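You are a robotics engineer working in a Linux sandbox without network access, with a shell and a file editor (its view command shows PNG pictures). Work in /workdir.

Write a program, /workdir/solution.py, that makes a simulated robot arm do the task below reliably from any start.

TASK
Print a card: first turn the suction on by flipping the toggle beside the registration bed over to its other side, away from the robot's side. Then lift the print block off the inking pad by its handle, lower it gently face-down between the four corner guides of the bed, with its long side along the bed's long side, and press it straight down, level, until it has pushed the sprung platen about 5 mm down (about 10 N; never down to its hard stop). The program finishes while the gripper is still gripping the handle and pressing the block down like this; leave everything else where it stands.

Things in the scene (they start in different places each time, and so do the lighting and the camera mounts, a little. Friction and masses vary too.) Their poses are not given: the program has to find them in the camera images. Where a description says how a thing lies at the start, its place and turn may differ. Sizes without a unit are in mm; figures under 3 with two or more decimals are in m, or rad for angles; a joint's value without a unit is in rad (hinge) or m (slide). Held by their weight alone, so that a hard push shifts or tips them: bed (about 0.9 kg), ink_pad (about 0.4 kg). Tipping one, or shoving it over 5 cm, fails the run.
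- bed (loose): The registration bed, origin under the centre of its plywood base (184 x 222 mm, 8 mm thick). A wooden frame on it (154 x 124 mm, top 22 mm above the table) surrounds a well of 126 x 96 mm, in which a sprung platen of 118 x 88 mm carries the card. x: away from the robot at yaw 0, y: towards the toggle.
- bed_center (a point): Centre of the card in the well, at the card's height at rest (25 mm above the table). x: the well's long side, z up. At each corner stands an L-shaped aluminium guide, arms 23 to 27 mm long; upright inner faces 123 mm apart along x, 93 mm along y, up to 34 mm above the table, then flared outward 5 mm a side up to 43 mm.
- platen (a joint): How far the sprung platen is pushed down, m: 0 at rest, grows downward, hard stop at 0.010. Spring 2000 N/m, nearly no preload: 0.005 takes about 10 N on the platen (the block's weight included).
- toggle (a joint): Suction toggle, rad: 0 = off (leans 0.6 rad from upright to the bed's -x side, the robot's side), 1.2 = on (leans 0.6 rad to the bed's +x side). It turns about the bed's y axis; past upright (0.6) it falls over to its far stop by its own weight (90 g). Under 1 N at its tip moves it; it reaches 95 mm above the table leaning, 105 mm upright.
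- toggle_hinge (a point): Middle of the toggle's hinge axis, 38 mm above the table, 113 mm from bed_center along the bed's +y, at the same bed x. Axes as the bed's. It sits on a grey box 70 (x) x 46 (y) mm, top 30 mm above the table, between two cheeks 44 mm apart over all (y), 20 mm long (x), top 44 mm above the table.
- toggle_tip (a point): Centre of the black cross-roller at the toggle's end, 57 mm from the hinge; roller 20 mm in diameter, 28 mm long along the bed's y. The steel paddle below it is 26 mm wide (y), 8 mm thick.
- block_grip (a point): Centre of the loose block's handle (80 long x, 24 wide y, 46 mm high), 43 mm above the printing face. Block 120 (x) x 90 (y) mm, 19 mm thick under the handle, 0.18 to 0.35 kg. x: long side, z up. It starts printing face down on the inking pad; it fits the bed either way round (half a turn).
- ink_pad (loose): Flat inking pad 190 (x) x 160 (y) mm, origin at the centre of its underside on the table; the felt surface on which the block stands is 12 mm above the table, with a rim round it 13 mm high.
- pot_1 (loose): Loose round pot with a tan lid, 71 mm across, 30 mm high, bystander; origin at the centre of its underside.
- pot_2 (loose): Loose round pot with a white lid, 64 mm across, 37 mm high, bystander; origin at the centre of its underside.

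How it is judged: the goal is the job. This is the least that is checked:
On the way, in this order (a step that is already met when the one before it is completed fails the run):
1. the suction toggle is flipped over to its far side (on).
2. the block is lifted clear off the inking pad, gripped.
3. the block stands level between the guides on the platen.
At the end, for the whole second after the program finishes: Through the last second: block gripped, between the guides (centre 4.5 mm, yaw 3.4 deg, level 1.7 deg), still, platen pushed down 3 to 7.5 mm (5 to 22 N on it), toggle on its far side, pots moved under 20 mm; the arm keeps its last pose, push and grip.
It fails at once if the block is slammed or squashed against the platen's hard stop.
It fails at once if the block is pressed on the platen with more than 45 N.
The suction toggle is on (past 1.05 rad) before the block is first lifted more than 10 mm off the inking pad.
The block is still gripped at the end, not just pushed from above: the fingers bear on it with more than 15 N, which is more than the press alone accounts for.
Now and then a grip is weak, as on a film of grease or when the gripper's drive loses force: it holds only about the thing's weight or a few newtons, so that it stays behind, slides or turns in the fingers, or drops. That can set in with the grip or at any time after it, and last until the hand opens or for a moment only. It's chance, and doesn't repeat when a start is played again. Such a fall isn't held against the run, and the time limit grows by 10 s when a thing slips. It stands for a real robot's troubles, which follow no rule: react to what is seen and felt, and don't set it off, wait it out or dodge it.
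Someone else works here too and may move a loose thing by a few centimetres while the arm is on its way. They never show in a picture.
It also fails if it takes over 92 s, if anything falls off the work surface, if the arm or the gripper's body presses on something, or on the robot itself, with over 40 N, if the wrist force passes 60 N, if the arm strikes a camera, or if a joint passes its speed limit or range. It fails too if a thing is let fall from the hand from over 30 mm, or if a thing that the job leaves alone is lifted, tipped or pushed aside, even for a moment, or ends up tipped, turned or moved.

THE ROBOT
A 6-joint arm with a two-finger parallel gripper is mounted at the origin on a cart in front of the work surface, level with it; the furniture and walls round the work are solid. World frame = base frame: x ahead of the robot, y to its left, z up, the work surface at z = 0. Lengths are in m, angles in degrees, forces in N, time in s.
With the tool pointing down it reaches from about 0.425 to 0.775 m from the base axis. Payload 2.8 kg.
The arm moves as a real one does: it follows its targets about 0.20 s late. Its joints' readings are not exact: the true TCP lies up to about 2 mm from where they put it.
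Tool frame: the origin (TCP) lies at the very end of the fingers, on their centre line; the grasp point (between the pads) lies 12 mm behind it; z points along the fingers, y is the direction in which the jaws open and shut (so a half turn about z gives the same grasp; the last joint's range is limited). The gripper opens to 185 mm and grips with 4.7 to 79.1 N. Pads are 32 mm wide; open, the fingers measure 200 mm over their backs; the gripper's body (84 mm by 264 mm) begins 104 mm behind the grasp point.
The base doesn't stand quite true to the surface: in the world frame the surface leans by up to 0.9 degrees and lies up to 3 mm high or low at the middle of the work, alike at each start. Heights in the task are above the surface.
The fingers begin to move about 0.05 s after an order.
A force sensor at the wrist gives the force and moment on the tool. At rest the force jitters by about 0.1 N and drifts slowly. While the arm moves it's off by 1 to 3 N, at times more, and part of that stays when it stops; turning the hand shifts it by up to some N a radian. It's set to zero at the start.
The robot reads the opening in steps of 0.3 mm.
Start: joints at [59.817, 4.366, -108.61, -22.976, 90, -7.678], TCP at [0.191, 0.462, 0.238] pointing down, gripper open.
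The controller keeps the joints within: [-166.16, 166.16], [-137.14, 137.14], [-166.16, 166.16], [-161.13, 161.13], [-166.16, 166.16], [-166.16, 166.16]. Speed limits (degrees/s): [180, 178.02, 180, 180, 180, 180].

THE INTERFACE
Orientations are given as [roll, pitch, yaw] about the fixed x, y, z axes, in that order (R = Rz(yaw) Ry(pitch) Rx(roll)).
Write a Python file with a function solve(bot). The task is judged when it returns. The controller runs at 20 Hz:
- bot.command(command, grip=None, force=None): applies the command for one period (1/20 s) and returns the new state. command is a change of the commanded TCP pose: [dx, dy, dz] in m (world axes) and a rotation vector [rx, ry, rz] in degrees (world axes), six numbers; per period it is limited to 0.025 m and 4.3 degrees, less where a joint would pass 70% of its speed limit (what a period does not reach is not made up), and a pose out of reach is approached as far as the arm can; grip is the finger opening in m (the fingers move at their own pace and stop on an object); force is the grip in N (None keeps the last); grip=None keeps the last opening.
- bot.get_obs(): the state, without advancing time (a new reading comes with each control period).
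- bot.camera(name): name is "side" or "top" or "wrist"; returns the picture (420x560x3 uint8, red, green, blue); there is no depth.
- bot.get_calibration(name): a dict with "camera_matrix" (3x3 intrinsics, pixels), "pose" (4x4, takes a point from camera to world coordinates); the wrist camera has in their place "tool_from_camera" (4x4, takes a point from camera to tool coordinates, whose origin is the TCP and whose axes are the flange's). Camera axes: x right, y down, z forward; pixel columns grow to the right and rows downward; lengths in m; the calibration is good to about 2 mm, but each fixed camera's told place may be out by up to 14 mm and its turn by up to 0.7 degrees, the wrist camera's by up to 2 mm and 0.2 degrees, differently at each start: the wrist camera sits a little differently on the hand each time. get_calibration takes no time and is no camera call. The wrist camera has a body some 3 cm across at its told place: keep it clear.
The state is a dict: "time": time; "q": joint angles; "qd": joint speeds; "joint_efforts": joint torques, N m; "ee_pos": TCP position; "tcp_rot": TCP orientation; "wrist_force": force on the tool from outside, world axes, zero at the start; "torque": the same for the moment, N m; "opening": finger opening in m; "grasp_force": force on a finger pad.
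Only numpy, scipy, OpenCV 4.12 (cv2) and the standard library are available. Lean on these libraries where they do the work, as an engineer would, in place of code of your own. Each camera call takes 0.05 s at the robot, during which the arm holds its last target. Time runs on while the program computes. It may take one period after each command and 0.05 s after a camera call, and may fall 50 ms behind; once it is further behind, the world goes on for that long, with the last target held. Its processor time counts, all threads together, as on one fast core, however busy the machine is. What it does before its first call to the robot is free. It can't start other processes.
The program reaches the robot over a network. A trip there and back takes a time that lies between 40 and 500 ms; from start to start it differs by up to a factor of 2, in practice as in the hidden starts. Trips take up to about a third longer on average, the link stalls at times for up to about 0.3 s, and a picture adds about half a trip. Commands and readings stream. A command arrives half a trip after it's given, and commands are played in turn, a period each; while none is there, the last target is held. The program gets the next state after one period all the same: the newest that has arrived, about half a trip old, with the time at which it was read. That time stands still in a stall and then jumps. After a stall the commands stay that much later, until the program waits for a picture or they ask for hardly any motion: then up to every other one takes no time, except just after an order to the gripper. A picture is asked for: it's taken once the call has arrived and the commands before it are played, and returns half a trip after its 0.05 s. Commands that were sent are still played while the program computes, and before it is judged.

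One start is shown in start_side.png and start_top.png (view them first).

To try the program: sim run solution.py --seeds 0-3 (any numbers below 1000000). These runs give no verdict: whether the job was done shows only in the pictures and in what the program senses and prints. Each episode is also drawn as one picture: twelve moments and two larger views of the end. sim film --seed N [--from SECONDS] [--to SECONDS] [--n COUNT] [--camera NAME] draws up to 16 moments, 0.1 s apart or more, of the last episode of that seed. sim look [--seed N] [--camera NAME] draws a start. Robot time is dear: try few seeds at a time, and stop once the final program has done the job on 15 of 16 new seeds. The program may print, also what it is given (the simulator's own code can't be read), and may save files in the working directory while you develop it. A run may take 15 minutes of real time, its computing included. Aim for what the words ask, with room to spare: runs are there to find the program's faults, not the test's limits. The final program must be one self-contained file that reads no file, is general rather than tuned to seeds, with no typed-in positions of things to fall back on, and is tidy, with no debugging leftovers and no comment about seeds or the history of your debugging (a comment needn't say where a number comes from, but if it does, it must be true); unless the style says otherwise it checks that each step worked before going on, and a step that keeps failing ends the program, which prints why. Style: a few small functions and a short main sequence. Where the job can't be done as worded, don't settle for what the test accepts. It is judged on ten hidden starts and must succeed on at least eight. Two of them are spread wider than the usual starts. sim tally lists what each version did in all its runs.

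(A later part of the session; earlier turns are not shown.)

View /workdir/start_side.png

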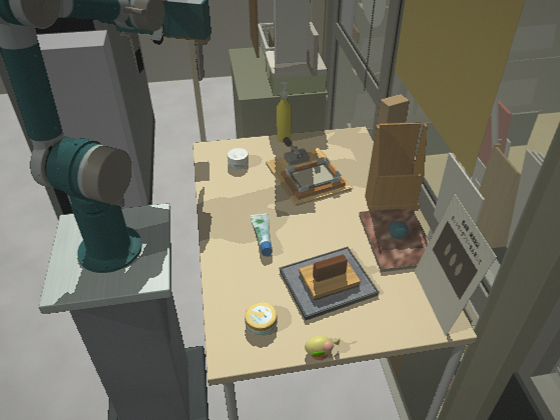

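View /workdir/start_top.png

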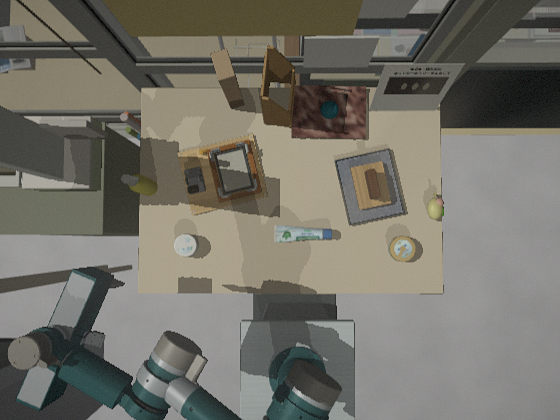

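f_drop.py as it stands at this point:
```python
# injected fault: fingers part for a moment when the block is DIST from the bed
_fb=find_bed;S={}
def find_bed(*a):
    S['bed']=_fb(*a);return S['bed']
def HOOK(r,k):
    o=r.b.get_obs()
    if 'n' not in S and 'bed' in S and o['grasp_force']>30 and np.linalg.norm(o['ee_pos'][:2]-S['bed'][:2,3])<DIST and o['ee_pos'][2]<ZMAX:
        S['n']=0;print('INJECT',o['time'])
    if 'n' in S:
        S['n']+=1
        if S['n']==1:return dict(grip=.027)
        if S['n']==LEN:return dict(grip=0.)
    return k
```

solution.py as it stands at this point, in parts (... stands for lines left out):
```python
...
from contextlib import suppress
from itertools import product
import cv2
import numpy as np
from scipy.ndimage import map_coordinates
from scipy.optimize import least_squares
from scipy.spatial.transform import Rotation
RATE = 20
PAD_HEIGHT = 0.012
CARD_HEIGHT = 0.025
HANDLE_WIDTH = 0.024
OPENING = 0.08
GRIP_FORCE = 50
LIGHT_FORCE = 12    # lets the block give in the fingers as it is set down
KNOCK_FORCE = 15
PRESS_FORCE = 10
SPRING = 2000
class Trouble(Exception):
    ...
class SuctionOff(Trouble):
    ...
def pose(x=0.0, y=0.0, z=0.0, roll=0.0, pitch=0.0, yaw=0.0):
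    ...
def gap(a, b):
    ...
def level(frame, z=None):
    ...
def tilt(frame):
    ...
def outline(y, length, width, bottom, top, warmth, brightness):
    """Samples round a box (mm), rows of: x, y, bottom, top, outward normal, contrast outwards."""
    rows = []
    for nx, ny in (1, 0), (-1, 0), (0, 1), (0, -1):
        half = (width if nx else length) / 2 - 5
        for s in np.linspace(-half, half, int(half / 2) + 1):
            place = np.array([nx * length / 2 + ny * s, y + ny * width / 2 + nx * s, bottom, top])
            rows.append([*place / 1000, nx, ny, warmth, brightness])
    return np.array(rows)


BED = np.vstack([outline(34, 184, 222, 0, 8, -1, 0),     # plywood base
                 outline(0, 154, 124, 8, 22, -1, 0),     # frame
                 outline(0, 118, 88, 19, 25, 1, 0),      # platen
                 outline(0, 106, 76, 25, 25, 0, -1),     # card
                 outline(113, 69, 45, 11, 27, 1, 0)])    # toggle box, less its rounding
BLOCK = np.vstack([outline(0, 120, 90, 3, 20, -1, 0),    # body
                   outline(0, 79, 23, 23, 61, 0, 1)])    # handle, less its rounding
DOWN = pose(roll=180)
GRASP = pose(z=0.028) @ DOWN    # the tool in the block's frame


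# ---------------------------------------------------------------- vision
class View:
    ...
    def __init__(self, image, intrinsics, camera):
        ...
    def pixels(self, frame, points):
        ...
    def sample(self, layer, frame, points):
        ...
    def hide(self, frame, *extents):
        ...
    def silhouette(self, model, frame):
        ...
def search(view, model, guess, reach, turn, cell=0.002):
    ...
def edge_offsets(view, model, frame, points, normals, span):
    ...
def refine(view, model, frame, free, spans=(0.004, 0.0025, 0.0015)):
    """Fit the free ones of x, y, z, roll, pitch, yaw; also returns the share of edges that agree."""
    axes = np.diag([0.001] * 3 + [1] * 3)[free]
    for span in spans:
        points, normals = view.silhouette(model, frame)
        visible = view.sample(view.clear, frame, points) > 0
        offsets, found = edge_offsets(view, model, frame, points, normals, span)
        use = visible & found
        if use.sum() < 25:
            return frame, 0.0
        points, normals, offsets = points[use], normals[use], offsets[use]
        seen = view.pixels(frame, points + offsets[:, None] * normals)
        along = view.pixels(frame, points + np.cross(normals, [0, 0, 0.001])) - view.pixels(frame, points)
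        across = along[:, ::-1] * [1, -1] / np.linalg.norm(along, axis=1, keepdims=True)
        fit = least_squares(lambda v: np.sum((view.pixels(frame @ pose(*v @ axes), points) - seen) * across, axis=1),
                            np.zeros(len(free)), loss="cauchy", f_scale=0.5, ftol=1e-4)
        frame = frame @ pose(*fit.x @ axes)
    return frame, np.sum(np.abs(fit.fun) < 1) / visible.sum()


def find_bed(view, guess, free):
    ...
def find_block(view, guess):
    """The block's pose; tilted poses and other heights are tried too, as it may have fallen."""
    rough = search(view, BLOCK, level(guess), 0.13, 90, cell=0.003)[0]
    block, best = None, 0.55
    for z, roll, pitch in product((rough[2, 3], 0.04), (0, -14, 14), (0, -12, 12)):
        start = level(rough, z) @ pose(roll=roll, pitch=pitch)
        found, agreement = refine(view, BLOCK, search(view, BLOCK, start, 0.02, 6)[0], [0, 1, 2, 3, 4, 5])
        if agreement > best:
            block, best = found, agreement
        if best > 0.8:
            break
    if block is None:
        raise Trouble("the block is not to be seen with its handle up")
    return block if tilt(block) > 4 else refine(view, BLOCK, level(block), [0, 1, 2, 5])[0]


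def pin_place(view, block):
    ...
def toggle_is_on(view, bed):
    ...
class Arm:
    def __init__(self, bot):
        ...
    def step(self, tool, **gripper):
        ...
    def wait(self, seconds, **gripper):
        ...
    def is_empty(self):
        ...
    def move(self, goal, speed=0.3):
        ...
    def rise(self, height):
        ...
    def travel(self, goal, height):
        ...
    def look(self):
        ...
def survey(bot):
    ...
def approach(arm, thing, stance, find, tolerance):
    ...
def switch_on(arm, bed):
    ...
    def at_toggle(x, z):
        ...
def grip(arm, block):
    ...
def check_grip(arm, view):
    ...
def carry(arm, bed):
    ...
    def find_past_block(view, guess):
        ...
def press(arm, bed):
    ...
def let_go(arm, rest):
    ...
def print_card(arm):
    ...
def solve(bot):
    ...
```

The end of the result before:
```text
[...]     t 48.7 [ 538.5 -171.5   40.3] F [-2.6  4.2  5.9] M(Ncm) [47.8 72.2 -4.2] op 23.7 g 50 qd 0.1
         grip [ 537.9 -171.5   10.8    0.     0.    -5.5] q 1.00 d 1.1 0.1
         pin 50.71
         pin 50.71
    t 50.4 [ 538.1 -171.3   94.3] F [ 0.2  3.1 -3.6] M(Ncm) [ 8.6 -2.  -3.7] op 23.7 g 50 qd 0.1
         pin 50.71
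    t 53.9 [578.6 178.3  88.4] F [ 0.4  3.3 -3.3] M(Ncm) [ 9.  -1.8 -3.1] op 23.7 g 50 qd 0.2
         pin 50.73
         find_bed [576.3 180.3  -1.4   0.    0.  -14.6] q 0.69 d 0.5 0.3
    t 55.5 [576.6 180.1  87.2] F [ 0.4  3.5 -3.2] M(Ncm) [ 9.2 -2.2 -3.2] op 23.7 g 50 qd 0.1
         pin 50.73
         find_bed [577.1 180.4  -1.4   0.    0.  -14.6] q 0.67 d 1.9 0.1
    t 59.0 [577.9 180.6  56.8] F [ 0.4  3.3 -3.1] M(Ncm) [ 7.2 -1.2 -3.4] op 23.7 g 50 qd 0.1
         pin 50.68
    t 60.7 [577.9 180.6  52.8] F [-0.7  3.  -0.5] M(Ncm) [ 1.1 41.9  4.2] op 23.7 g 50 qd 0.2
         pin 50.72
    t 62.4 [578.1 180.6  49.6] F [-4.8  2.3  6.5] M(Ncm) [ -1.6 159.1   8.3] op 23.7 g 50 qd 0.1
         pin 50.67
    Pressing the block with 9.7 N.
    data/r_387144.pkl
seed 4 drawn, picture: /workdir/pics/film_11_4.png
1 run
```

```bash
cd /workdir; (cat solution.py rec.py f_drop.py; echo "DIST=.36;ZMAX=1;LEN=10") > dev_f.py; sim run dev_f.py --seeds 1 | sed -n '1,2p;/INJECT/,$p' | cut -c1-130
(cat solution.py rec.py f_drop.py; echo "DIST=.02;ZMAX=.053;LEN=6") > dev_f.py; sim run dev_f.py --seeds 7 | sed -n '1,2p;/INJECT/,$p' | cut -c1-130
```

```text
seed 1: ran (64.38 s, 3.45 s of it while the program computed)
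  peaks (forces smoothed over 0.04 s; joint_speed as a share of its limit): {'wrist_N': 9.74, 'joint_speed': 0.44}
    INJECT 24.15
    Setback: the block slipped out of the fingers.
    t 27.8 [ 507.7 -132.   135.9] F [-3.1 -0.6  0.1] M(Ncm) [-1.7  1.2 -1.1] op 79.9 g 0 qd 0.1
         find_block [536.8 -43.7   1.2  -7.1   1.3   7.2] q 0.94 d 10.9 7.2
    t 29.8 [536.6 -43.8 134.4] F [-3.6 -0.5  0.1] M(Ncm) [-2.1  1.7 -0.9] op 79.9 g 0 qd 0.1
         find_block [537.3 -45.3   5.2  -7.    1.1   7. ] q 1.00 d 4.9 7.0
    t 33.0 [538.  -41.9  33.8] F [-7.9  2.2  8.8] M(Ncm) [ 96.  122.2  -5.8] op 24.0 g 50 qd 0.2
         grip [536.5 -43.7   5.5  -6.9   1.2   7.2] q 0.96 d 1.8 0.2
         pin 50.71
         pin 50.71
    Setback: the block lies askew and has to be stood level first.
    t 40.3 [585.5 228.6 134.2] F [-4.3 -0.1  0.1] M(Ncm) [-2.8  1.4 -3.9] op 79.9 g 0 qd 0.1
         find_block [586.4 230.   15.1  -0.    0.5  -5.4] q 1.00 d 3.2 3.0
         find_block [586.5 230.   14.9   0.    0.   -5.4] q 1.00 d 0.2 0.0
    t 43.5 [586.5 229.8  42.9] F [-4.1  0.4  0.8] M(Ncm) [22.7 -6.2 -1.5] op 24.0 g 7 qd 0.1
         grip [586.  231.2  13.6   0.    0.   -5.4] q 0.98 d 1.9 0.0
         pin 50.69
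    Setback: the grip has given way.
    t 46.8 [586.6 229.7 135. ] F [-4.2 -0.3  0.1] M(Ncm) [-1.4  1.4 -3.3] op 79.9 g 0 qd 0.2
         find_block [585.7 232.   15.3  -0.1   1.1  -5.1] q 1.00 d 4.0 1.1
         find_block [585.9 232.   15.    0.    0.   -5.1] q 1.00 d 0.3 0.0
    t 50.0 [586.3 232.3  43.7] F [-6.5 -1.   5.9] M(Ncm) [-11.5  66.5  -5.1] op 23.7 g 50 qd 0.1
         grip [585.8 233.7  13.4   0.    0.   -5.1] q 0.95 d 2.3 0.1
         pin 50.66
         pin 50.66
    t 51.8 [585.7 232.3 144.1] F [-4.3 -0.2 -1.9] M(Ncm) [-0.8  1.  -3. ] op 23.7 g 50 qd 0.1
         pin 50.65
    t 56.2 [ 483.5 -239.5   90.5] F [-3.1 -0.5 -1.9] M(Ncm) [-1.   0.7 -0.7] op 23.7 g 50 qd 0.1
         pin 50.70
         find_bed [ 481.5 -237.5   -0.1    0.     0.    15.5] q 0.67 d 3.0 0.0
    t 59.6 [ 482.4 -238.8   58.2] F [-3.1 -0.6 -2. ] M(Ncm) [-0.9  1.3 -2.4] op 23.7 g 50 qd 0.2
         pin 50.63
    t 61.2 [ 482.6 -238.6   54.2] F [-4.8  0.6  1.7] M(Ncm) [25.6 45.3 -2.1] op 23.7 g 50 qd 0.1
         pin 50.66
    t 62.7 [ 482.8 -238.8   51.3] F [-6.9  1.7  7.6] M(Ncm) [ 60.4 107.9  -1.2] op 23.7 g 50 qd 0.1
         pin 50.67
    Pressing the block with 9.4 N.
    data/r_383353.pkl
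seed 1 drawn, picture: /workdir/pics/film_12_1.png
1 run
seed 7: ran (32.76 s, 2.12 s of it while the program computed)
  peaks (forces smoothed over 0.04 s; joint_speed as a share of its limit): {'wrist_N': 8.51, 'joint_speed': 0.37}
    INJECT 28.7
    t 29.5 [ 529.  -175.9   52. ] F [-0.3 -1.9 -0. ] M(Ncm) [ 0.6 -4.3 -0.9] op 23.7 g 50 qd 0.1
         pin 50.27
    t 31.1 [ 529.  -175.8   48.2] F [-4.3 -0.3  7.4] M(Ncm) [42.2 98.8 -1.3] op 23.7 g 50 qd 0.1
         pin 50.24
    Pressing the block with 9.6 N.
    data/r_382655.pkl
seed 7 drawn, picture: /workdir/pics/film_13_7.png
1 run
```

```bash
cd /workdir; (cat solution.py rec.py; sed 's/dict(grip=.027)/dict(force=4.7)/' f_drop.py; echo "DIST=.02;ZMAX=.06;LEN=-1") > dev_f.py; sim run dev_f.py --seeds 2-3 | sed -n '/^seed/p;/peaks/p;/INJECT/,/data/p' | cut -c1-130
```

```text
seed 2: ran (59.98 s, 8.49 s of it while the program computed)
  peaks (forces smoothed over 0.04 s; joint_speed as a share of its limit): {'wrist_N': 6.1, 'joint_speed': 0.38}; upsets: ['bed w
    INJECT 28.9333
    t 29.9 [ 554.4 -197.1   57.3] F [-1.3 -0.9 -2.6] M(Ncm) [-1.  -0.7 -2.3] op 24.0 g 5 qd 0.1
    Setback: the grip has given way.
    t 33.4 [ 554.4 -197.   134.9] F [-1.3 -0.9  0. ] M(Ncm) [-1.7 -2.4 -2.1] op 79.9 g 0 qd 0.2
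         find_block [ 585.7 -198.    11.1   -1.2   -0.5   91.8] q 0.51 d 2.4 1.3
         find_block [ 585.7 -197.    14.1   -1.3   -7.3   91.8] q 0.53 d 2.7 4.8
         find_block [ 585.7 -199.8   19.4    0.7   16.2   92. ] q 0.50 d 9.6 4.2
         find_block [ 586.9 -198.2   13.7  -10.     0.2   91.7] q 0.47 d 1.2 4.0
         find_block [ 588.5 -197.8   18.4  -16.3   -6.3   91.6] q 0.43 d 3.1 5.4
         find_block [ 586.5 -199.1   21.8   -7.1   15.5   91.8] q 0.48 d 11.5 6.8
         find_block [ 585.7 -198.    10.9   -1.2   -0.5   91.7] q 0.52 d 3.8 15.1
         find_block [ 582.5 -198.     8.    11.7  -14.2   91.6] q 0.36 d 6.6 2.3
         find_block [ 583.3 -201.    11.9    8.8   12.1   91.9] q 0.43 d 1.3 5.9
         find_block [ 586.3 -203.2   36.9   -3.4    4.    91.8] q 0.58 d 3.3 5.3
         find_block [ 586.2 -201.8   39.8   -2.    -6.5   91.7] q 0.55 d 2.5 5.7
         find_block [ 586.2 -204.2   45.6   -0.9   17.2   91.8] q 0.61 d 7.1 5.5
         find_block [ 586.3 -203.2   36.9   -3.4    4.    91.7] q 0.59 d 4.8 11.3
         find_block [ 586.1 -201.2   45.9   -0.4  -15.1   91.6] q 0.56 d 4.3 15.1
         find_block [ 586.2 -204.1   46.2   -0.5   18.2   91.9] q 0.59 d 8.4 14.1
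         find_block [ 586.  -202.4   37.3   -0.2   -2.4   91.7] q 0.53 d 4.4 14.5
         find_block [ 586.1 -201.2   43.5   -0.7  -10.7   91.6] q 0.56 d 4.1 14.2
         find_block [ 583.9 -205.3   38.4    8.    12.7   91.8] q 0.47 d 3.4 7.4
    t 37.6 [ 586.2 -204.3  135.1] F [0.2 0.5 0.1] M(Ncm) [-1.4  0.6  0.8] op 79.9 g 0 qd 0.1
         find_block [ 714.8 -162.7   51.    -3.8   -0.2 -179.6] q 0.40 d 7.5 4.1
         find_block [ 707.8 -163.3   53.    -3.   -14.5 -179.7] q 0.27 d 8.8 5.9
         find_block [ 721.2 -146.6   40.    -1.7   28.   178.8] q 0.19 d 7.8 17.2
         find_block [ 715.6 -154.2   48.8  -13.5    1.  -178.5] q 0.30 d 2.8 2.9
         find_block [ 718.6 -153.3   41.6  -16.5    6.  -178.5] q 0.35 d 10.2 18.3
         find_block [ 718.7 -153.4   42.9  -15.3    7.8 -179.6] q 0.30 d 4.2 5.8
         find_block [ 720.7 -146.5   37.8   15.9   11.2  177.6] q 0.35 d 6.2 10.7
         find_block [ 710.  -142.8   38.     5.4  -17.8  175.4] q 0.39 d 7.7 11.4
         find_block [ 718.7 -144.5   41.    12.8   11.4 -178.5] q 0.35 d 5.0 1.8
         find_block [ 714.5 -162.8   51.5   -3.7   -0.1 -179.7] q 0.41 d 15.0 4.0
         find_block [ 706.3 -173.7   41.9    5.3  -21.1  176.2] q 0.22 d 5.3 10.3
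         find_block [ 715.6 -138.5   51.1   -4.2    1.1  179.4] q 0.52 d 11.5 11.8
         find_block [ 718.7 -153.4   41.7  -16.4    6.2 -178.5] q 0.34 d 1.5 7.2
         find_block [ 718.8 -153.3   40.7  -16.7    5.4 -178.4] q 0.32 d 6.9 17.8
         find_block [ 718.7 -154.7   42.9  -13.9    8.  -179.6] q 0.28 d 2.1 5.5
         find_block [ 719.9 -144.4   38.3    7.6    6.6  177.6] q 0.30 d 3.1 8.9
         find_block [ 711.6 -141.6   54.2   10.4   -5.6  177.8] q 0.36 d 17.1 7.1
         find_block [ 719.  -144.7   40.5   12.9   12.2 -178.3] q 0.37 d 2.3 3.3
    Setback: the block is not to be seen with its handle up.
    t 40.9 [ 586.2 -204.3  134.8] F [-0.   0.6 -0.1] M(Ncm) [-0.3  0.5  0.1] op 79.9 g 0 qd 0.1
         find_block [ 532.  -183.8   11.1    4.    -2.3 -178.1] q 0.54 d 2.5 4.6
         find_block [ 533.7 -183.3   20.5    3.8  -13.2 -178.4] q 0.53 d 8.8 3.9
         find_block [ 535.4 -183.7    8.3    3.8    2.7 -177.9] q 0.48 d 4.9 10.3
         find_block [ 532.5 -182.7   12.8   -1.8   -2.3 -178.2] q 0.47 d 3.1 12.4
         find_block [ 532.7 -182.2   18.    -4.4  -13.5 -178.6] q 0.48 d 6.1 9.9
         find_block [ 536.7 -180.    15.6  -14.7   10.6 -177.6] q 0.40 d 2.7 1.8
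         find_block [ 534.5 -187.1   13.7   21.8   -3.4 -178.1] q 0.55 d 1.2 8.6
         find_block [ 532.9 -184.1   18.2    6.1  -13.3 -178.1] q 0.53 d 7.2 8.0
         find_block [ 534.6 -187.2    9.3   20.5    5.1 -177.7] q 0.50 d 4.7 9.5
         find_block [ 542.1 -181.6   39.7   -0.1   -1.7 -178.1] q 0.42 d 1.4 1.7
         find_block [ 548.1 -197.2   28.7   -0.8   -1.6 -178.4] q 0.56 d 8.0 10.5
         find_block [ 576.2 -171.3  285.3    5.5   76.9 -168.9] q 0.60 d 246.6 65.1
         find_block [ 547.3 -178.3   42.7  -15.9    5.8 -177.9] q 0.38 d 1.9 6.1
         find_block [ 547.9 -177.1   38.1  -19.9  -15.8 -178.8] q 0.50 d 1.0 7.2
         find_block [ 547.2 -178.2   42.   -16.3    5.1 -177.9] q 0.37 d 2.3 7.3
         find_block [ 542.  -181.5   39.7   -0.4   -1.7 -178.2] q 0.42 d 4.5 14.5
         find_block [ 540.9 -181.3   39.8   -2.9  -11.7 -178.6] q 0.44 d 4.6 17.0
         find_block [ 575.1 -171.5  280.3    5.7   76.1 -169.3] q 0.60 d 240.8 66.2
    t 45.3 [614.6  49.3 135.2] F [-1.   1.8 -0.2] M(Ncm) [20.8  1.7  1.3] op 79.9 g 0 qd 0.2
         find_block [654.4  -4.1 285.3   0.    0.  -72.9] q 0.00 d 0.0 0.0
         find_block [654.5  -4.5 281.1  -1.3 -11.9 -72.7] q 0.00 d 0.0 0.0
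         find_block [654.5  -4.5 289.4   1.3  11.9 -72.7] q 0.00 d 0.0 0.0
         find_block [655.   -4.  290.1 -13.9   1.4 -73.1] q 0.00 d 0.0 0.0
         find_block [654.9  -3.4 285.9 -15.2 -10.5 -73. ] q 0.00 d 0.0 0.0
         find_block [655.2  -5.4 294.2 -12.7  13.4 -72.9] q 0.00 d 0.0 0.0
         find_block [667.5  -7.6 283.3  14.    0.7 -81.8] q 0.00 d 0.0 0.0
         find_block [659.4 -16.4 279.4  14.6 -11.3 -81.8] q 0.00 d 0.0 0.0
         find_block [654.9  -3.4 284.7  15.2  10.5 -73. ] q 0.00 d 0.0 0.0
         find_block [661.7 -41.4  40.    0.    0.  -84.9] q 0.00 d 0.0 0.0
         find_block [680.    0.5  35.8   1.3 -11.9 -85. ] q 0.00 d 0.0 0.0
         find_block [662.  -42.9  35.8  -1.3  11.9 -85. ] q 0.00 d 0.0 0.0
         find_block [673.7 -28.8  41.5 -13.9   1.4 -73.1] q 0.00 d 0.0 0.0
         find_block [664.5  -2.   38.2 -14.  -12.  -78.9] q 0.00 d 0.0 0.0
         find_block [665.8 -18.8  43.7 -15.2  10.5 -84.8] q 0.00 d 0.0 0.0
         find_block [662.7 -43.2  35.2  13.9   1.4 -84.7] q 0.00 d 0.0 0.0
         find_block [659.8 -28.4  36.1  14.  -12.  -78.9] q 0.00 d 0.0 0.0
         find_block [673.7  -8.6  42.   12.7  13.4 -84.9] q 0.00 d 0.0 0.0
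    Setback: the block is not to be seen with its handle up.
    t 48.3 [614.3  71.  135.2] F [-0.7  1.9 -0.2] M(Ncm) [-0.7 -0.3  2.4] op 79.9 g 0 qd 0.3
         find_block [579.9  19.5  17.2  57.9  -3.2  82.5] q 0.28 d 29.4 58.7
         find_block [605.8  19.3   8.3   0.6  -5.8  91.7] q 0.41 d 6.4 7.1
         find_block [567.1  26.6 274.3 -13.8  26.6  87.8] q 0.00 d 265.9 19.6
         find_block [606.8  14.7  12.5 -14.    0.   94.1] q 0.00 d 0.0 0.0
         find_block [-407.3   -8.4   70.2    3.2   -7.3   91.2] q 0.00 d 1015.6 17.6
         find_block [564.4  27.8 293.2 -12.   28.3  90.1] q 0.00 d 283.3 17.0
         find_block [553.   80.7 283.8 -37.1 -73.3 128. ] q 0.00 d 281.7 80.3
         find_block [579.7  45.9 130.9   1.3 -46.3  90.9] q 0.55 d 120.8 38.0
         find_block [597.2  16.5  34.   -5.1  12.9  90.8] q 0.32 d 19.8 18.7
         find_block [597.6  19.3  38.5  -2.5   2.   91.7] q 0.31 d 2.3 4.9
         find_block [574.1  21.6  39.9  57.4  -5.8  78.8] q 0.28 d 22.4 55.7
         find_block [593.4  16.4  31.    0.6  11.7  91.8] q 0.30 d 8.3 3.9
         find_block [582.5  19.2  38.4   0.2  -0.8  91.6] q 0.25 d 14.4 14.2
         find_block [572.8 108.9 187.4 159.2 -71.9 -67.7] q 0.00 d 174.2 97.0
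         find_block [602.5  17.1  33.2  -1.9   9.9  91.4] q 0.28 d 6.0 13.1
         find_block [599.4  19.4  37.8  -1.    1.6  91.6] q 0.29 d 10.2 15.4
         find_block [582.5  23.9  45.8  33.5 -14.2  80.7] q 0.39 d 6.4 18.6
         find_block [606.8  17.5  52.8 -27.   12.8  86.6] q 0.00 d 21.8 39.6
    t 52.4 [579.6  45.9 135. ] F [0.2 0.6 0.1] M(Ncm) [-1.5  2.2  0.8] op 79.9 g 0 qd 0.2
         find_block [ 514.7   55.1  185.    29.1   68.1 -155.6] q 0.00 d 63.7 71.1
         find_block [ 464.9   28.7  -32.3   41.3   -4.9 -177.4] q 0.00 d 183.9 42.2
         find_block [ 477.6   36.    51.2   22.9   44.6 -167.1] q 0.00 d 103.4 38.1
         find_block [ 522.8   50.4  153.3   18.7   45.9 -169.1] q 0.00 d 34.4 54.3
         find_block [  63.   -25.  -603.3   96.3  -16.6   -6.6] q 0.00 d 884.4 158.8
         find_block [ 490.2   38.    63.7   23.3   31.8 -171.1] q 0.00 d 89.9 40.1
         find_block [543.9  44.5 135.4  42.4 -16.8 179. ] q 0.45 d 4.0 32.7
         find_block [ 539.3   45.7  133.    15.2   15.6 -176. ] q 0.55 d 6.7 27.5
         find_block [632.7  75.2 332.6  15.8   1.6 179.3] q 0.00 d 225.3 10.7
         find_block [ 551.6   35.7   40.9   -1.8   22.1 -174.9] q 0.38 d 2.5 22.7
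         find_block [551.2  54.1 120.9 125.3 -67.4  24.1] q 0.70 d 83.2 100.7
         find_block [ 529.1   33.4   35.5    2.4    8.2 -177.1] q 0.35 d 1.5 4.4
         find_block [ 554.    47.    41.1  -28.2   44.8 -169.8] q 0.36 d 9.0 48.8
         find_block [533.2  39.3  42.8 -15.7 -11.3 180. ] q 0.42 d 2.1 2.2
         find_block [ 556.4   55.3   67.5  -13.6   74.6 -145.4] q 0.33 d 33.0 68.5
         find_block [ 571.6   58.7  225.5   76.7   86.1 -108.7] q 0.00 d 183.6 88.8
         find_block [551.1  33.3  45.1  15.1 -30.4 176.5] q 0.36 d 1.4 18.8
         find_block [ 552.2   78.5  113.   130.9   73.1 -148.7] q 0.29 d 82.2 109.8
    t 56.5 [551.2  54.2 135. ] F [-0.7 -0.5  0. ] M(Ncm) [-1.2 -0.5 -1.2] op 79.9 g 0 qd 0.1
         find_block [589.6  23.3 132.7  -3.3 -13.6  92.5] q 0.44 d 12.9 14.1
         find_block [589.6  23.2 132.6  -3.4 -13.6  92.5] q 0.44 d 11.3 2.9
         find_block [586.   19.8 139.2  10.5   3.6  91.9] q 0.42 d 17.9 12.9
         find_block [589.3  21.8 143.5  -1.9  -7.4  92. ] q 0.51 d 22.9 14.8
         find_block [589.5  23.3 133.4  -2.9 -13.9  92.4] q 0.45 d 13.3 12.6
         find_block [588.3  18.9 133.    1.9   6.4  91.8] q 0.44 d 12.8 16.8
         find_block [589.3  18.1 127.6  -0.3   8.5  91.6] q 0.39 d 6.1 17.5
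         find_block [585.6  19.9 138.7  31.7   3.   92.3] q 0.41 d 17.8 24.0
         find_block [585.9  19.5 120.9  23.4   2.5  91.9] q 0.32 d 4.5 12.4
         find_block [584.8  17.5  40.4  -0.8  -1.7  91.7] q 0.26 d 1.1 2.4
         find_block [592.2  21.2  30.3 -20.2 -15.9  97.9] q 0.24 d 10.1 18.8
         find_block [590.2  14.8  32.2   6.1  10.4  92.5] q 0.26 d 10.1 5.7
         find_block [591.6  17.8  39.5   6.   -2.4  91.2] q 0.24 d 7.1 20.3
         find_block [602.4  19.1  42.4 -15.2 -10.5  93.1] q 0.00 d 0.0 0.0
         find_block [590.   14.8  32.1   6.6  10.1  92.5] q 0.26 d 13.4 20.4
         find_block [589.9  17.3  35.9  17.2  -0.4  91. ] q 0.21 d 5.2 3.9
         find_block [594.7  20.1  39.5  14.  -12.   87.1] q 0.00 d 0.0 0.0
         find_block [590.   14.8  32.    6.8  10.4  92.6] q 0.26 d 10.3 8.3
    Setback: the block is not to be seen with its handle up.
    Stopped: four tries with the block all failed.
    data/r_376856.pkl
seed 3: ran (44.63 s, 4.97 s of it while the program computed)
  peaks (forces smoothed over 0.04 s; joint_speed as a share of its limit): {'wrist_N': 6.49, 'joint_speed': 0.39}; upsets: ['bed 
    INJECT 30.2167
    t 31.2 [ 519.  -138.1   57.3] F [ 0.3 -1.  -3.4] M(Ncm) [-2.6 -0.6 -0. ] op 24.0 g 5 qd 0.2
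    Setback: the grip has given way.
    t 34.7 [ 519.  -138.1  135. ] F [ 0.5 -0.9 -0.1] M(Ncm) [-3.1 -1.3  0. ] op 79.9 g 0 qd 0.2
         find_block [ 550.4 -110.3    8.8   -8.5    0.5   92.5] q 0.33 d 4.1 8.9
         find_block [ 550.8 -108.1    2.7  -11.1   -6.    92.2] q 0.31 d 10.1 12.5
         find_block [ 550.5 -111.7   14.6   -9.2   11.    89.4] q 0.30 d 3.8 9.2
         find_block [ 551.4 -111.     8.8  -12.9    0.3   89.1] q 0.30 d 4.2 1.3
         find_block [ 552.4 -110.9   11.   -13.    -2.    90.8] q 0.26 d 2.5 10.1
         find_block [ 550.2 -107.3   13.    -7.3   22.    92.9] q 0.30 d 2.1 11.1
         find_block [ 546.5 -107.8    6.9   10.4  -13.8   92.6] q 0.28 d 7.4 13.6
         find_block [ 546.5 -110.1   10.9   11.1  -10.5   92.5] q 0.29 d 2.1 3.9
         find_block [ 546.8 -114.7   18.6   11.3   13.6   92.8] q 0.25 d 5.8 4.0
         find_block [ 550.7 -133.    34.1    0.7   -1.7   92.8] q 0.39 d 5.9 1.8
         find_block [ 549.7 -118.3   48.9    4.6  -16.2   91. ] q 0.37 d 10.0 6.5
         find_block [ 550.8 -129.4   43.4   -0.6   35.    93.2] q 0.49 d 15.1 23.0
         find_block [ 552.4 -136.7   30.6  -10.6   10.4   92.9] q 0.36 d 12.4 10.3
         find_block [ 550.6 -118.4   49.5   -3.3  -16.8   92.6] q 0.41 d 9.7 12.6
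         find_block [ 551.1 -115.7   29.8   -5.4   11.4   91.1] q 0.35 d 13.6 8.5
         find_block [ 546.7 -121.6   46.9   15.6    8.7   92.9] q 0.38 d 7.1 9.6
         find_block [ 547.  -120.2   32.5   12.8   -6.4   92.6] q 0.30 d 6.4 6.3
         find_block [ 546.8 -118.5   42.5   13.9   17.7   93. ] q 0.23 d 2.7 6.6
    Setback: the block is not to be seen with its handle up.
    t 38.0 [ 519.  -138.1  135. ] F [ 0.4 -1.  -0.2] M(Ncm) [-2.6 -0.1 -0. ] op 79.9 g 0 qd 0.1
         find_block [ 550.7 -108.5    3.5  -10.9   -1.7   92.3] q 0.35 d 9.5 11.3
         find_block [ 550.1 -113.9   21.4   -4.2   -0.8   92.5] q 0.32 d 9.5 12.1
         find_block [ 552.3 -110.9   15.   -12.6   10.3   90.9] q 0.30 d 5.2 13.0
         find_block [ 551.1 -111.4   10.   -12.2    0.7   88.8] q 0.32 d 3.1 2.1
         find_block [ 552.5 -110.6   10.6  -13.3   -4.9   90.7] q 0.26 d 2.9 7.2
         find_block [ 550.3 -106.8    9.6   -9.    18.3   92.9] q 0.29 d 2.5 7.1
         find_block [ 546.4 -108.    10.4   11.   -17.2   92.3] q 0.29 d 5.1 16.8
         find_block [ 546.5 -105.9    1.9    9.7  -16.9   92.4] q 0.28 d 11.6 6.6
         find_block [ 546.6 -113.8   13.2   11.5   10.7   92.8] q 0.24 d 1.1 3.1
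         find_block [ 551.  -129.4   52.1   -0.2   -2.6   92.7] q 0.37 d 12.5 2.6
         find_block [ 549.5 -118.3   48.7    5.   -16.9   90.9] q 0.39 d 9.8 7.3
         find_block [ 550.2 -118.9   46.     1.9   19.1   92.7] q 0.35 d 5.7 7.7
         find_block [ 551.7 -134.3   35.2   -7.8    6.5   93. ] q 0.38 d 6.7 8.4
         find_block [ 550.2 -118.2   50.    -0.3  -17.1   92.8] q 0.45 d 10.1 15.6
         find_block [ 551.2 -115.6   29.8   -5.8   11.1   91. ] q 0.33 d 13.7 8.0
         find_block [ 546.7 -121.3   41.6   14.9    5.9   92.8] q 0.35 d 2.3 6.7
         find_block [ 546.7 -121.1   40.2   14.7    4.1   92.6] q 0.34 d 2.2 16.9
         find_block [ 547.3 -121.9   47.3   11.8   13.4   93.1] q 0.37 d 6.7 3.6
    Setback: the block is not to be seen with its handle up.
    t 41.2 [ 518.9 -138.1  135. ] F [ 0.4 -0.9 -0.2] M(Ncm) [-3.  -1.2 -1.7] op 79.9 g 0 qd 0.2
         find_block [ 550.7 -108.9    4.8  -10.5   -1.2   92.3] q 0.36 d 7.4 10.6
         find_block [ 550.  -116.6   38.8   -0.2   18.8   92.7] q 0.32 d 27.1 30.9
         find_block [ 550.  -115.6   29.1   -2.3   11.3   92.6] q 0.38 d 16.7 3.0
         find_block [ 551.2 -110.9    8.4  -12.7    0.1   89. ] q 0.30 d 4.6 1.5
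         find_block [ 551.2 -110.9    8.5  -12.8    0.2   89. ] q 0.30 d 4.9 12.2
         find_block [ 550.5 -106.8    8.9   -9.6   18.4   92.8] q 0.28 d 3.1 6.8
         find_block [ 546.4 -106.4   -9.5    9.    -3.7   93. ] q 0.27 d 22.9 5.8
         find_block [ 546.4 -107.2    5.9   10.3  -14.7   92.5] q 0.27 d 8.6 4.9
         find_block [ 546.8 -113.8   12.3   10.5    9.7   92.6] q 0.24 d 1.3 4.4
         find_block [ 551.4 -132.8   34.4   -1.4   -1.9   92.9] q 0.39 d 5.6 2.3
         find_block [ 549.8 -119.5   41.2    1.9   -2.1   92.7] q 0.41 d 5.1 10.5
         find_block [ 550.  -115.7   29.6   -2.3   11.5   92.5] q 0.37 d 11.3 2.9
         find_block [ 551.5 -133.8   36.9   -6.8    5.4   92.9] q 0.39 d 5.0 8.5
         find_block [ 550.5 -118.    49.3   -3.7  -17.5   92.8] q 0.42 d 9.4 12.6
         find_block [ 551.2 -115.6   29.9   -6.    11.3   90.9] q 0.33 d 13.5 7.8
         find_block [ 546.7 -121.4   42.    15.     6.    92.8] q 0.36 d 2.6 6.8
         find_block [ 546.9 -121.6   42.6   13.9    6.8   92.8] q 0.34 d 5.8 19.0
         find_block [ 546.7 -119.3   39.5   13.7   12.6   92.9] q 0.23 d 2.6 1.6
    Setback: the block is not to be seen with its handle up.
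    Stopped: four tries with the block all failed.
    data/r_391136.pkl
seed 2 drawn, picture: /workdir/pics/film_15_2.png
seed 3 drawn, picture: /workdir/pics/film_15_3.png
```

```bash
cd /workdir; mkdir -p keep; cp data/r_376856.pkl data/r_391136.pkl data/r_387144.pkl data/r_383353.pkl data/r_393534.pkl data/r_360679.pkl data/r_382655.pkl keep/; python3 -c "
import pickle,cv2,numpy as np
R=[]
for f,t in (('376856',33.4),('391136',34.7),('387144',32.3)):
    im=min(pickle.load(open(f'keep/r_{f}.pkl','rb'))['shots'],key=lambda s:abs(s[2]['time']-t))[1][90:310,150:390]
    l=np.log(im.astype(np.float32)+8);g=lambda a:np.dstack([np.clip(a,0,255).astype(np.uint8)]*3)
    R.append(np.hstack([im,g((l[...,0]-l[...,2])*170+50),g((l[...,0]-l[...,1])*300+50)]))
cv2.imwrite('m1.png',cv2.resize(np.vstack(R),None,fx=2.3,fy=2.3,interpolation=2)[...,::-1])"; sim tally
```

View /workdir/m1.png

```text
version 1, probe0.py: 1 runs, on seeds 0; peak wrist force 0 N, highest fall 0 mm, largest shift of a thing to be left alone 0 mm
version 2, probe1.py: 3 runs, on seeds 0,4,6; peak wrist force 2 N, highest fall 0 mm, largest shift of a thing to be left alone 0 mm
version 3, dev.py: 1 runs, on seeds 0; peak wrist force 6 N, highest fall 0 mm, largest shift of a thing to be left alone 1 mm
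version 4, dev.py: 2 runs, on seeds 0-1; peak wrist force 9 N, highest fall 0 mm, largest shift of a thing to be left alone 0 mm
version 5, dev.py: 3 runs, on seeds 4,7,11; peak wrist force 8 N, highest fall 0 mm, largest shift of a thing to be left alone 0 mm
version 6, dev_f.py: 1 runs, on seeds 4; peak wrist force 14 N, highest fall 8 mm, largest shift of a thing to be left alone 1 mm
version 7, dev_f.py: 1 runs, on seeds 1; peak wrist force 10 N, highest fall 89 mm, largest shift of a thing to be left alone 2 mm
version 8, dev_f.py: 1 runs, on seeds 7; peak wrist force 8 N, highest fall 0 mm, largest shift of a thing to be left alone 0 mm
version 9, dev_f.py: 2 runs, on seeds 2-3; peak wrist force 6 N, highest fall 0 mm, largest shift of a thing to be left alone 1 mm
The program as it stands hasn't run.
```

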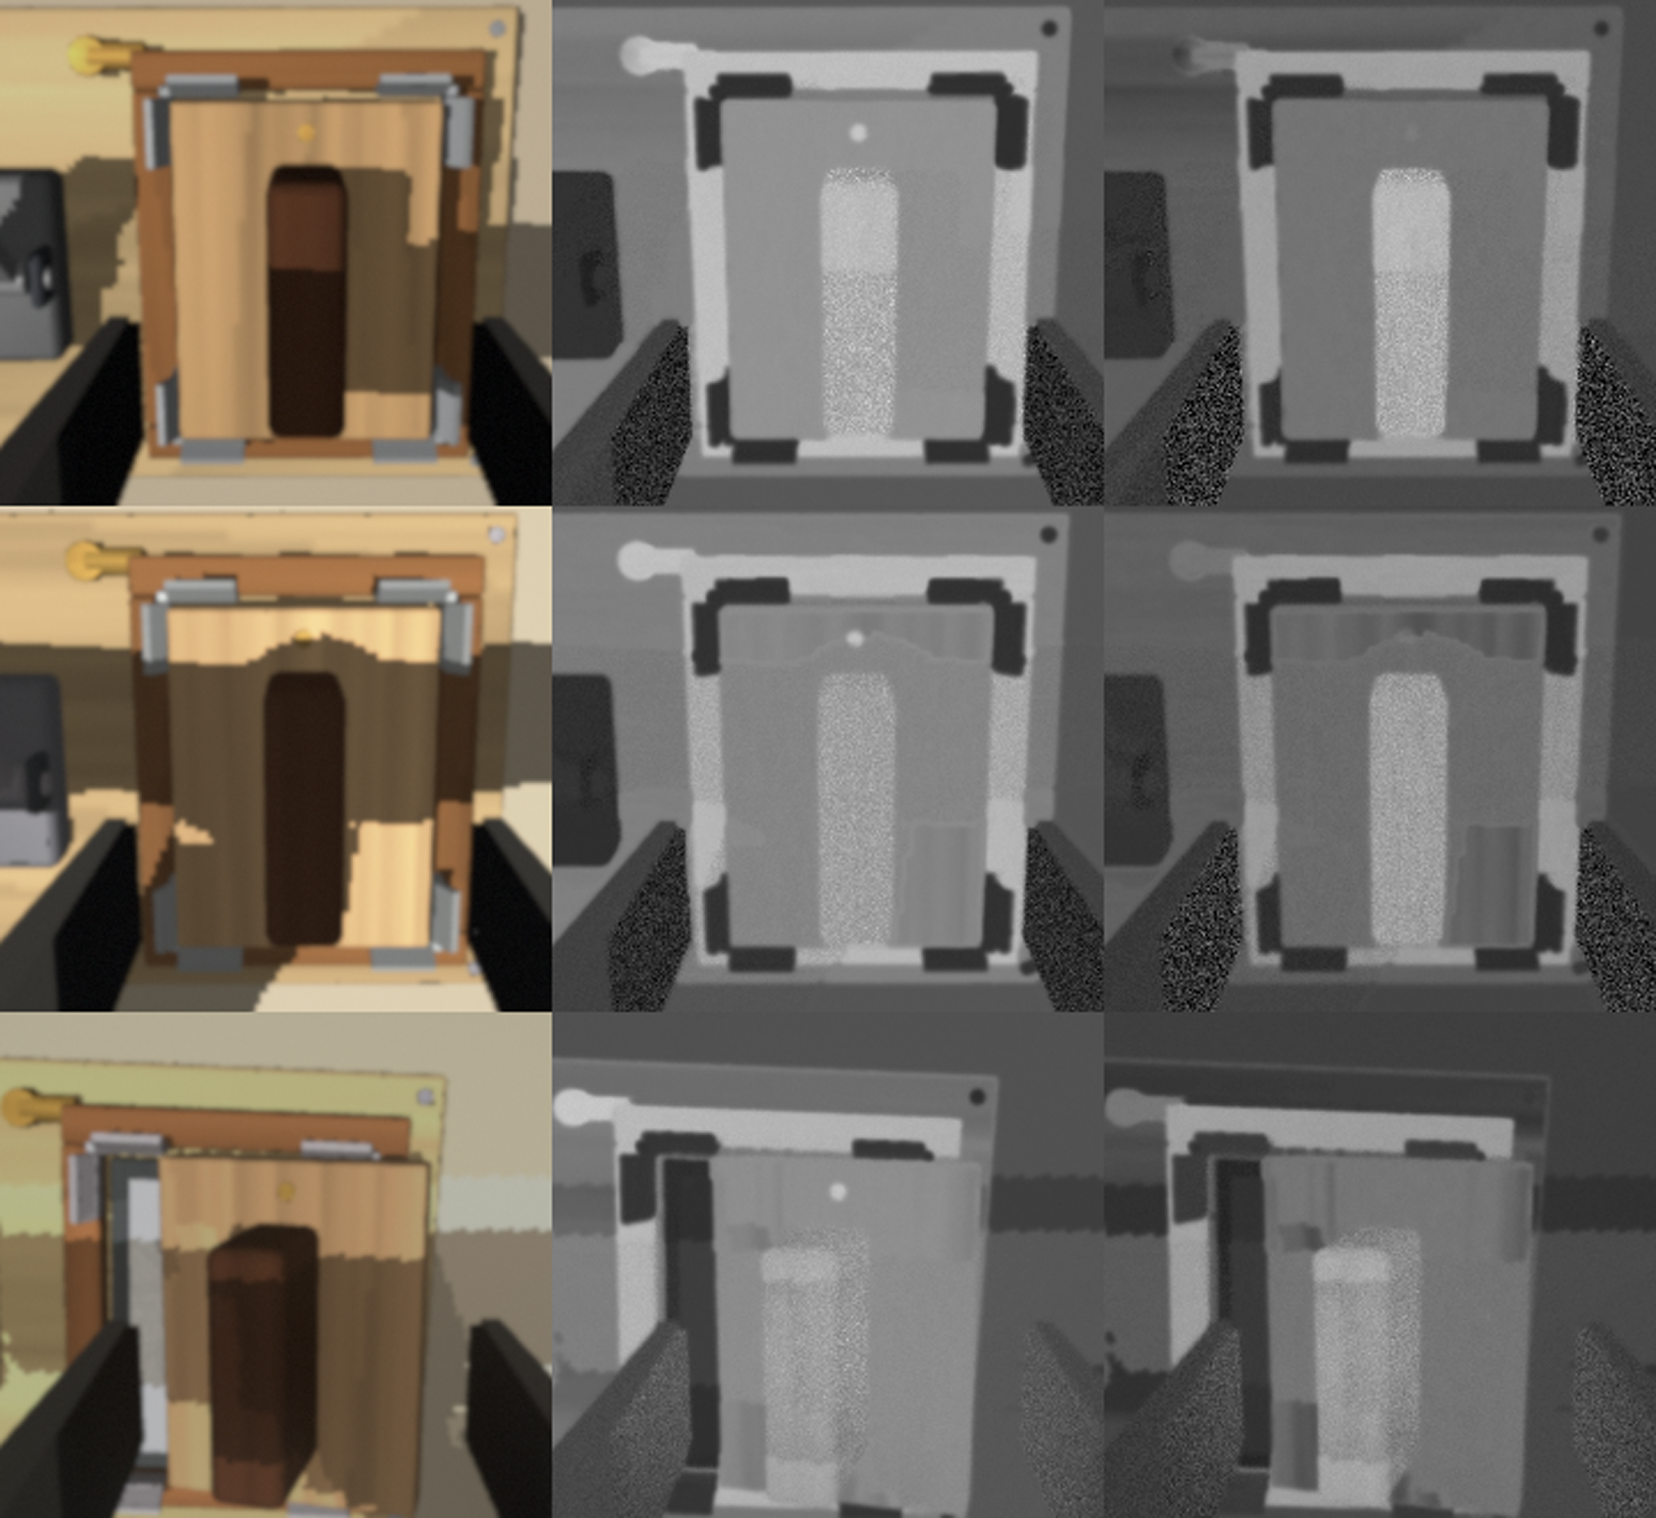

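```bash
cd /workdir; python3 - <<'E'
s=open('solution.py').read()
def rep(a,b):
    global s
    assert s.count(a)==1,a
    s=s.replace(a,b)
def between(a,b,new):
    global s
    i=s.index(a);j=s.index(b,i);s=s[:i]+new+s[j:]
between('BLOCK = np','DOWN =','''HANDLE = outline(0, 79, 23, 23, 61, -0.5, 1)             # less its rounding
BLOCK = np.vstack([HANDLE, outline(0, 120, 90, 3, 20, -1, 0)])
BLOCK_BY_HANDLE = np.vstack([HANDLE, outline(0, 120, 90, 3, 20, -0.25, 0)])    # for any background
''')
rep('loss="cauchy", f_scale=0.5, ftol=1e-4)','bounds=(-8, 8), loss="cauchy", f_scale=0.5, ftol=1e-4)')
between('    rough = search(view, BLOCK','    if block is None','''    rough = search(view, BLOCK_BY_HANDLE, level(guess), 0.13, 90, cell=0.003)[0]
    block, best = None, 0.65
    for roll, pitch, z in product((0, -14, 14), (0, -12, 12), (PAD_HEIGHT, 0.03)):
        start = search(view, BLOCK_BY_HANDLE, level(rough, z) @ pose(roll=roll, pitch=pitch), 0.025, 6)[0]
        found, agreement = refine(view, BLOCK, start, [0, 1, 2, 3, 4, 5])
        if agreement > best:
            block, best = found, agreement
        if best > 0.85:
            break
''')
open('solution.py','w').write(s)
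E
cat > t7.py <<'E'
import solution
from solution import *
import pickle,glob,time
np.set_printoptions(precision=1,suppress=True,linewidth=200)
def show(T): return np.r_[T[:3,3]*1000,Rotation.from_matrix(T[:3,:3]).as_euler('xyz',degrees=True)]
class B:
    def __init__(s,D,im,o):s.D,s.im,s.o=D,im,o
    def get_obs(s):return s.o
    def command(s,*a,**k):return s.o
    def camera(s,n):return s.im
    def get_calibration(s,n):return s.D['cal'][n]
Q=[]
def rf(*a):
    r=refine(*a);Q.append(r[1]);return r
solution.refine=rf
if __name__=='__main__':
  for f in sorted(glob.glob('keep/r_*')):
    D=pickle.load(open(f,'rb'));print(f,*[show(T) for T in survey(B(D,D['shots'][0][1],0))])
    for n,im,o in D['shots']:
        if abs(o['opening']-.08)<.002:
            a=Arm(B(D,im,o));v=a.look();Q.clear();t=time.process_time()
            try:r=show(find_block(v,level(a.tool@DOWN,.012)@pose(.02,-.03,yaw=7)))
            except Trouble as e:r=e
            print('  %.1f'%o['time'],r,len(Q),'%.2f %.2f %.1fs'%(max(Q),Q[-1],time.process_time()-t))
E
python3 t7.py
```

```text
keep/r_360679.pkl [462. 174.   0.   0.   0. -15.] [ 501. -186.   12.    0.    0.   -9.]
  15.6 [ 517.5 -184.5   14.1    0.     0.    -9.5] 2 1.00 1.00 0.3s
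  17.2 [ 517.1 -184.3   14.2    0.     0.    -9.6] 2 1.00 1.00 0.3s
keep/r_376856.pkl [ 549. -186.    0.    0.    0.    0.] [549. 150.  12.   0.   0.   6.]
  15.5 [535.6 143.2  15.5   0.    0.    5.3] 2 1.00 1.00 0.3s
  17.3 [535.9 143.2  15.9   0.    0.    5.3] 2 1.00 1.00 0.3s
  33.4 [ 554.9 -198.2   27.9    0.     0.     1.6] 6 0.87 0.87 0.4s
  37.6 [ 556.4 -198.    25.4    0.     0.  -178.4] 4 0.91 0.91 0.3s
  40.9 [ 556.5 -198.1   25.4    0.     0.  -178.5] 2 0.93 0.93 0.3s
  45.3 the block is not to be seen with its handle up 18 0.41 0.00 0.8s
  48.3 the block is not to be seen with its handle up 18 0.45 0.00 0.8s
  52.4 the block is not to be seen with its handle up 18 0.23 0.00 0.7s
  56.5 the block is not to be seen with its handle up 18 0.29 0.00 0.8s
keep/r_382655.pkl [ 534. -174.    0.    0.    0.   -9.] [549. 240.  12.   0.   0.   9.]
  15.3 [547.3 236.6  14.1   0.    0.   10. ] 2 0.98 0.98 0.3s
keep/r_383353.pkl [ 474. -219.    0.    0.    0.   15.] [573. 249.  12.   0.   0.  -6.]
  16.2 [586.2 230.3  15.5   0.    0.   -5.2] 2 1.00 1.00 0.3s
  17.8 [585.6 230.   15.1   0.    0.   -5.2] 2 1.00 1.00 0.3s
  27.8 [536.8 -43.6   0.9  -7.    1.2   7.2] 1 0.96 0.96 0.3s
  29.8 [537.3 -45.2   5.2  -6.6   1.4   7. ] 1 1.00 1.00 0.3s
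  40.3 [586.5 230.   14.9   0.    0.   -5.4] 2 1.00 1.00 0.3s
  46.8 [585.9 232.   14.9   0.    0.   -5.2] 2 1.00 1.00 0.3s
keep/r_387144.pkl [567. 183.   0.   0.   0. -15.] [ 537. -165.   12.    0.    0.   -6.]
  15.8 [ 551.5 -172.    11.7    0.     0.    -5.5] 2 1.00 1.00 0.3s
  17.5 [ 551.2 -172.    11.5    0.     0.    -5.5] 2 1.00 1.00 0.3s
  30.3 [587.4 149.6  31.1 -16.1  -1.9 -12.3] 7 0.85 0.85 0.5s
  32.3 the block is not to be seen with its handle up 18 0.27 0.15 0.8s
  43.7 [ 538.  -171.3   11.6    0.     0.    -5.4] 2 1.00 1.00 0.3s
  45.4 [ 538.2 -171.3   11.7    0.     0.    -5.6] 2 1.00 1.00 0.3s
keep/r_391136.pkl [ 531. -171.    0.    0.    0.    3.] [555. 138.  12.   0.   0. -12.]
  17.2 [556.7 147.8  15.    0.    0.  -11.6] 2 0.98 0.98 0.3s
  18.9 [556.8 147.8  15.1   0.    0.  -11.8] 2 0.99 0.99 0.3s
  34.7 [ 536.  -137.7   28.8    0.     0.     2.8] 19 0.85 0.85 1.0s
  38.0 [ 535.9 -137.7   28.4    0.     0.     2.8] 19 0.85 0.85 0.9s
  41.2 [ 535.9 -137.6   28.6    0.     0.     2.8] 19 0.85 0.85 1.0s
keep/r_393534.pkl [534. 168.   0.   0.   0. -18.] [ 579. -129.   12.    0.    0.   15.]
  14.5 [ 572.1 -129.9   15.1    0.     0.    14.8] 2 1.00 1.00 0.3s
  15.9 [ 572.2 -129.8   15.1    0.     0.    14.8] 2 1.00 1.00 0.3s
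```

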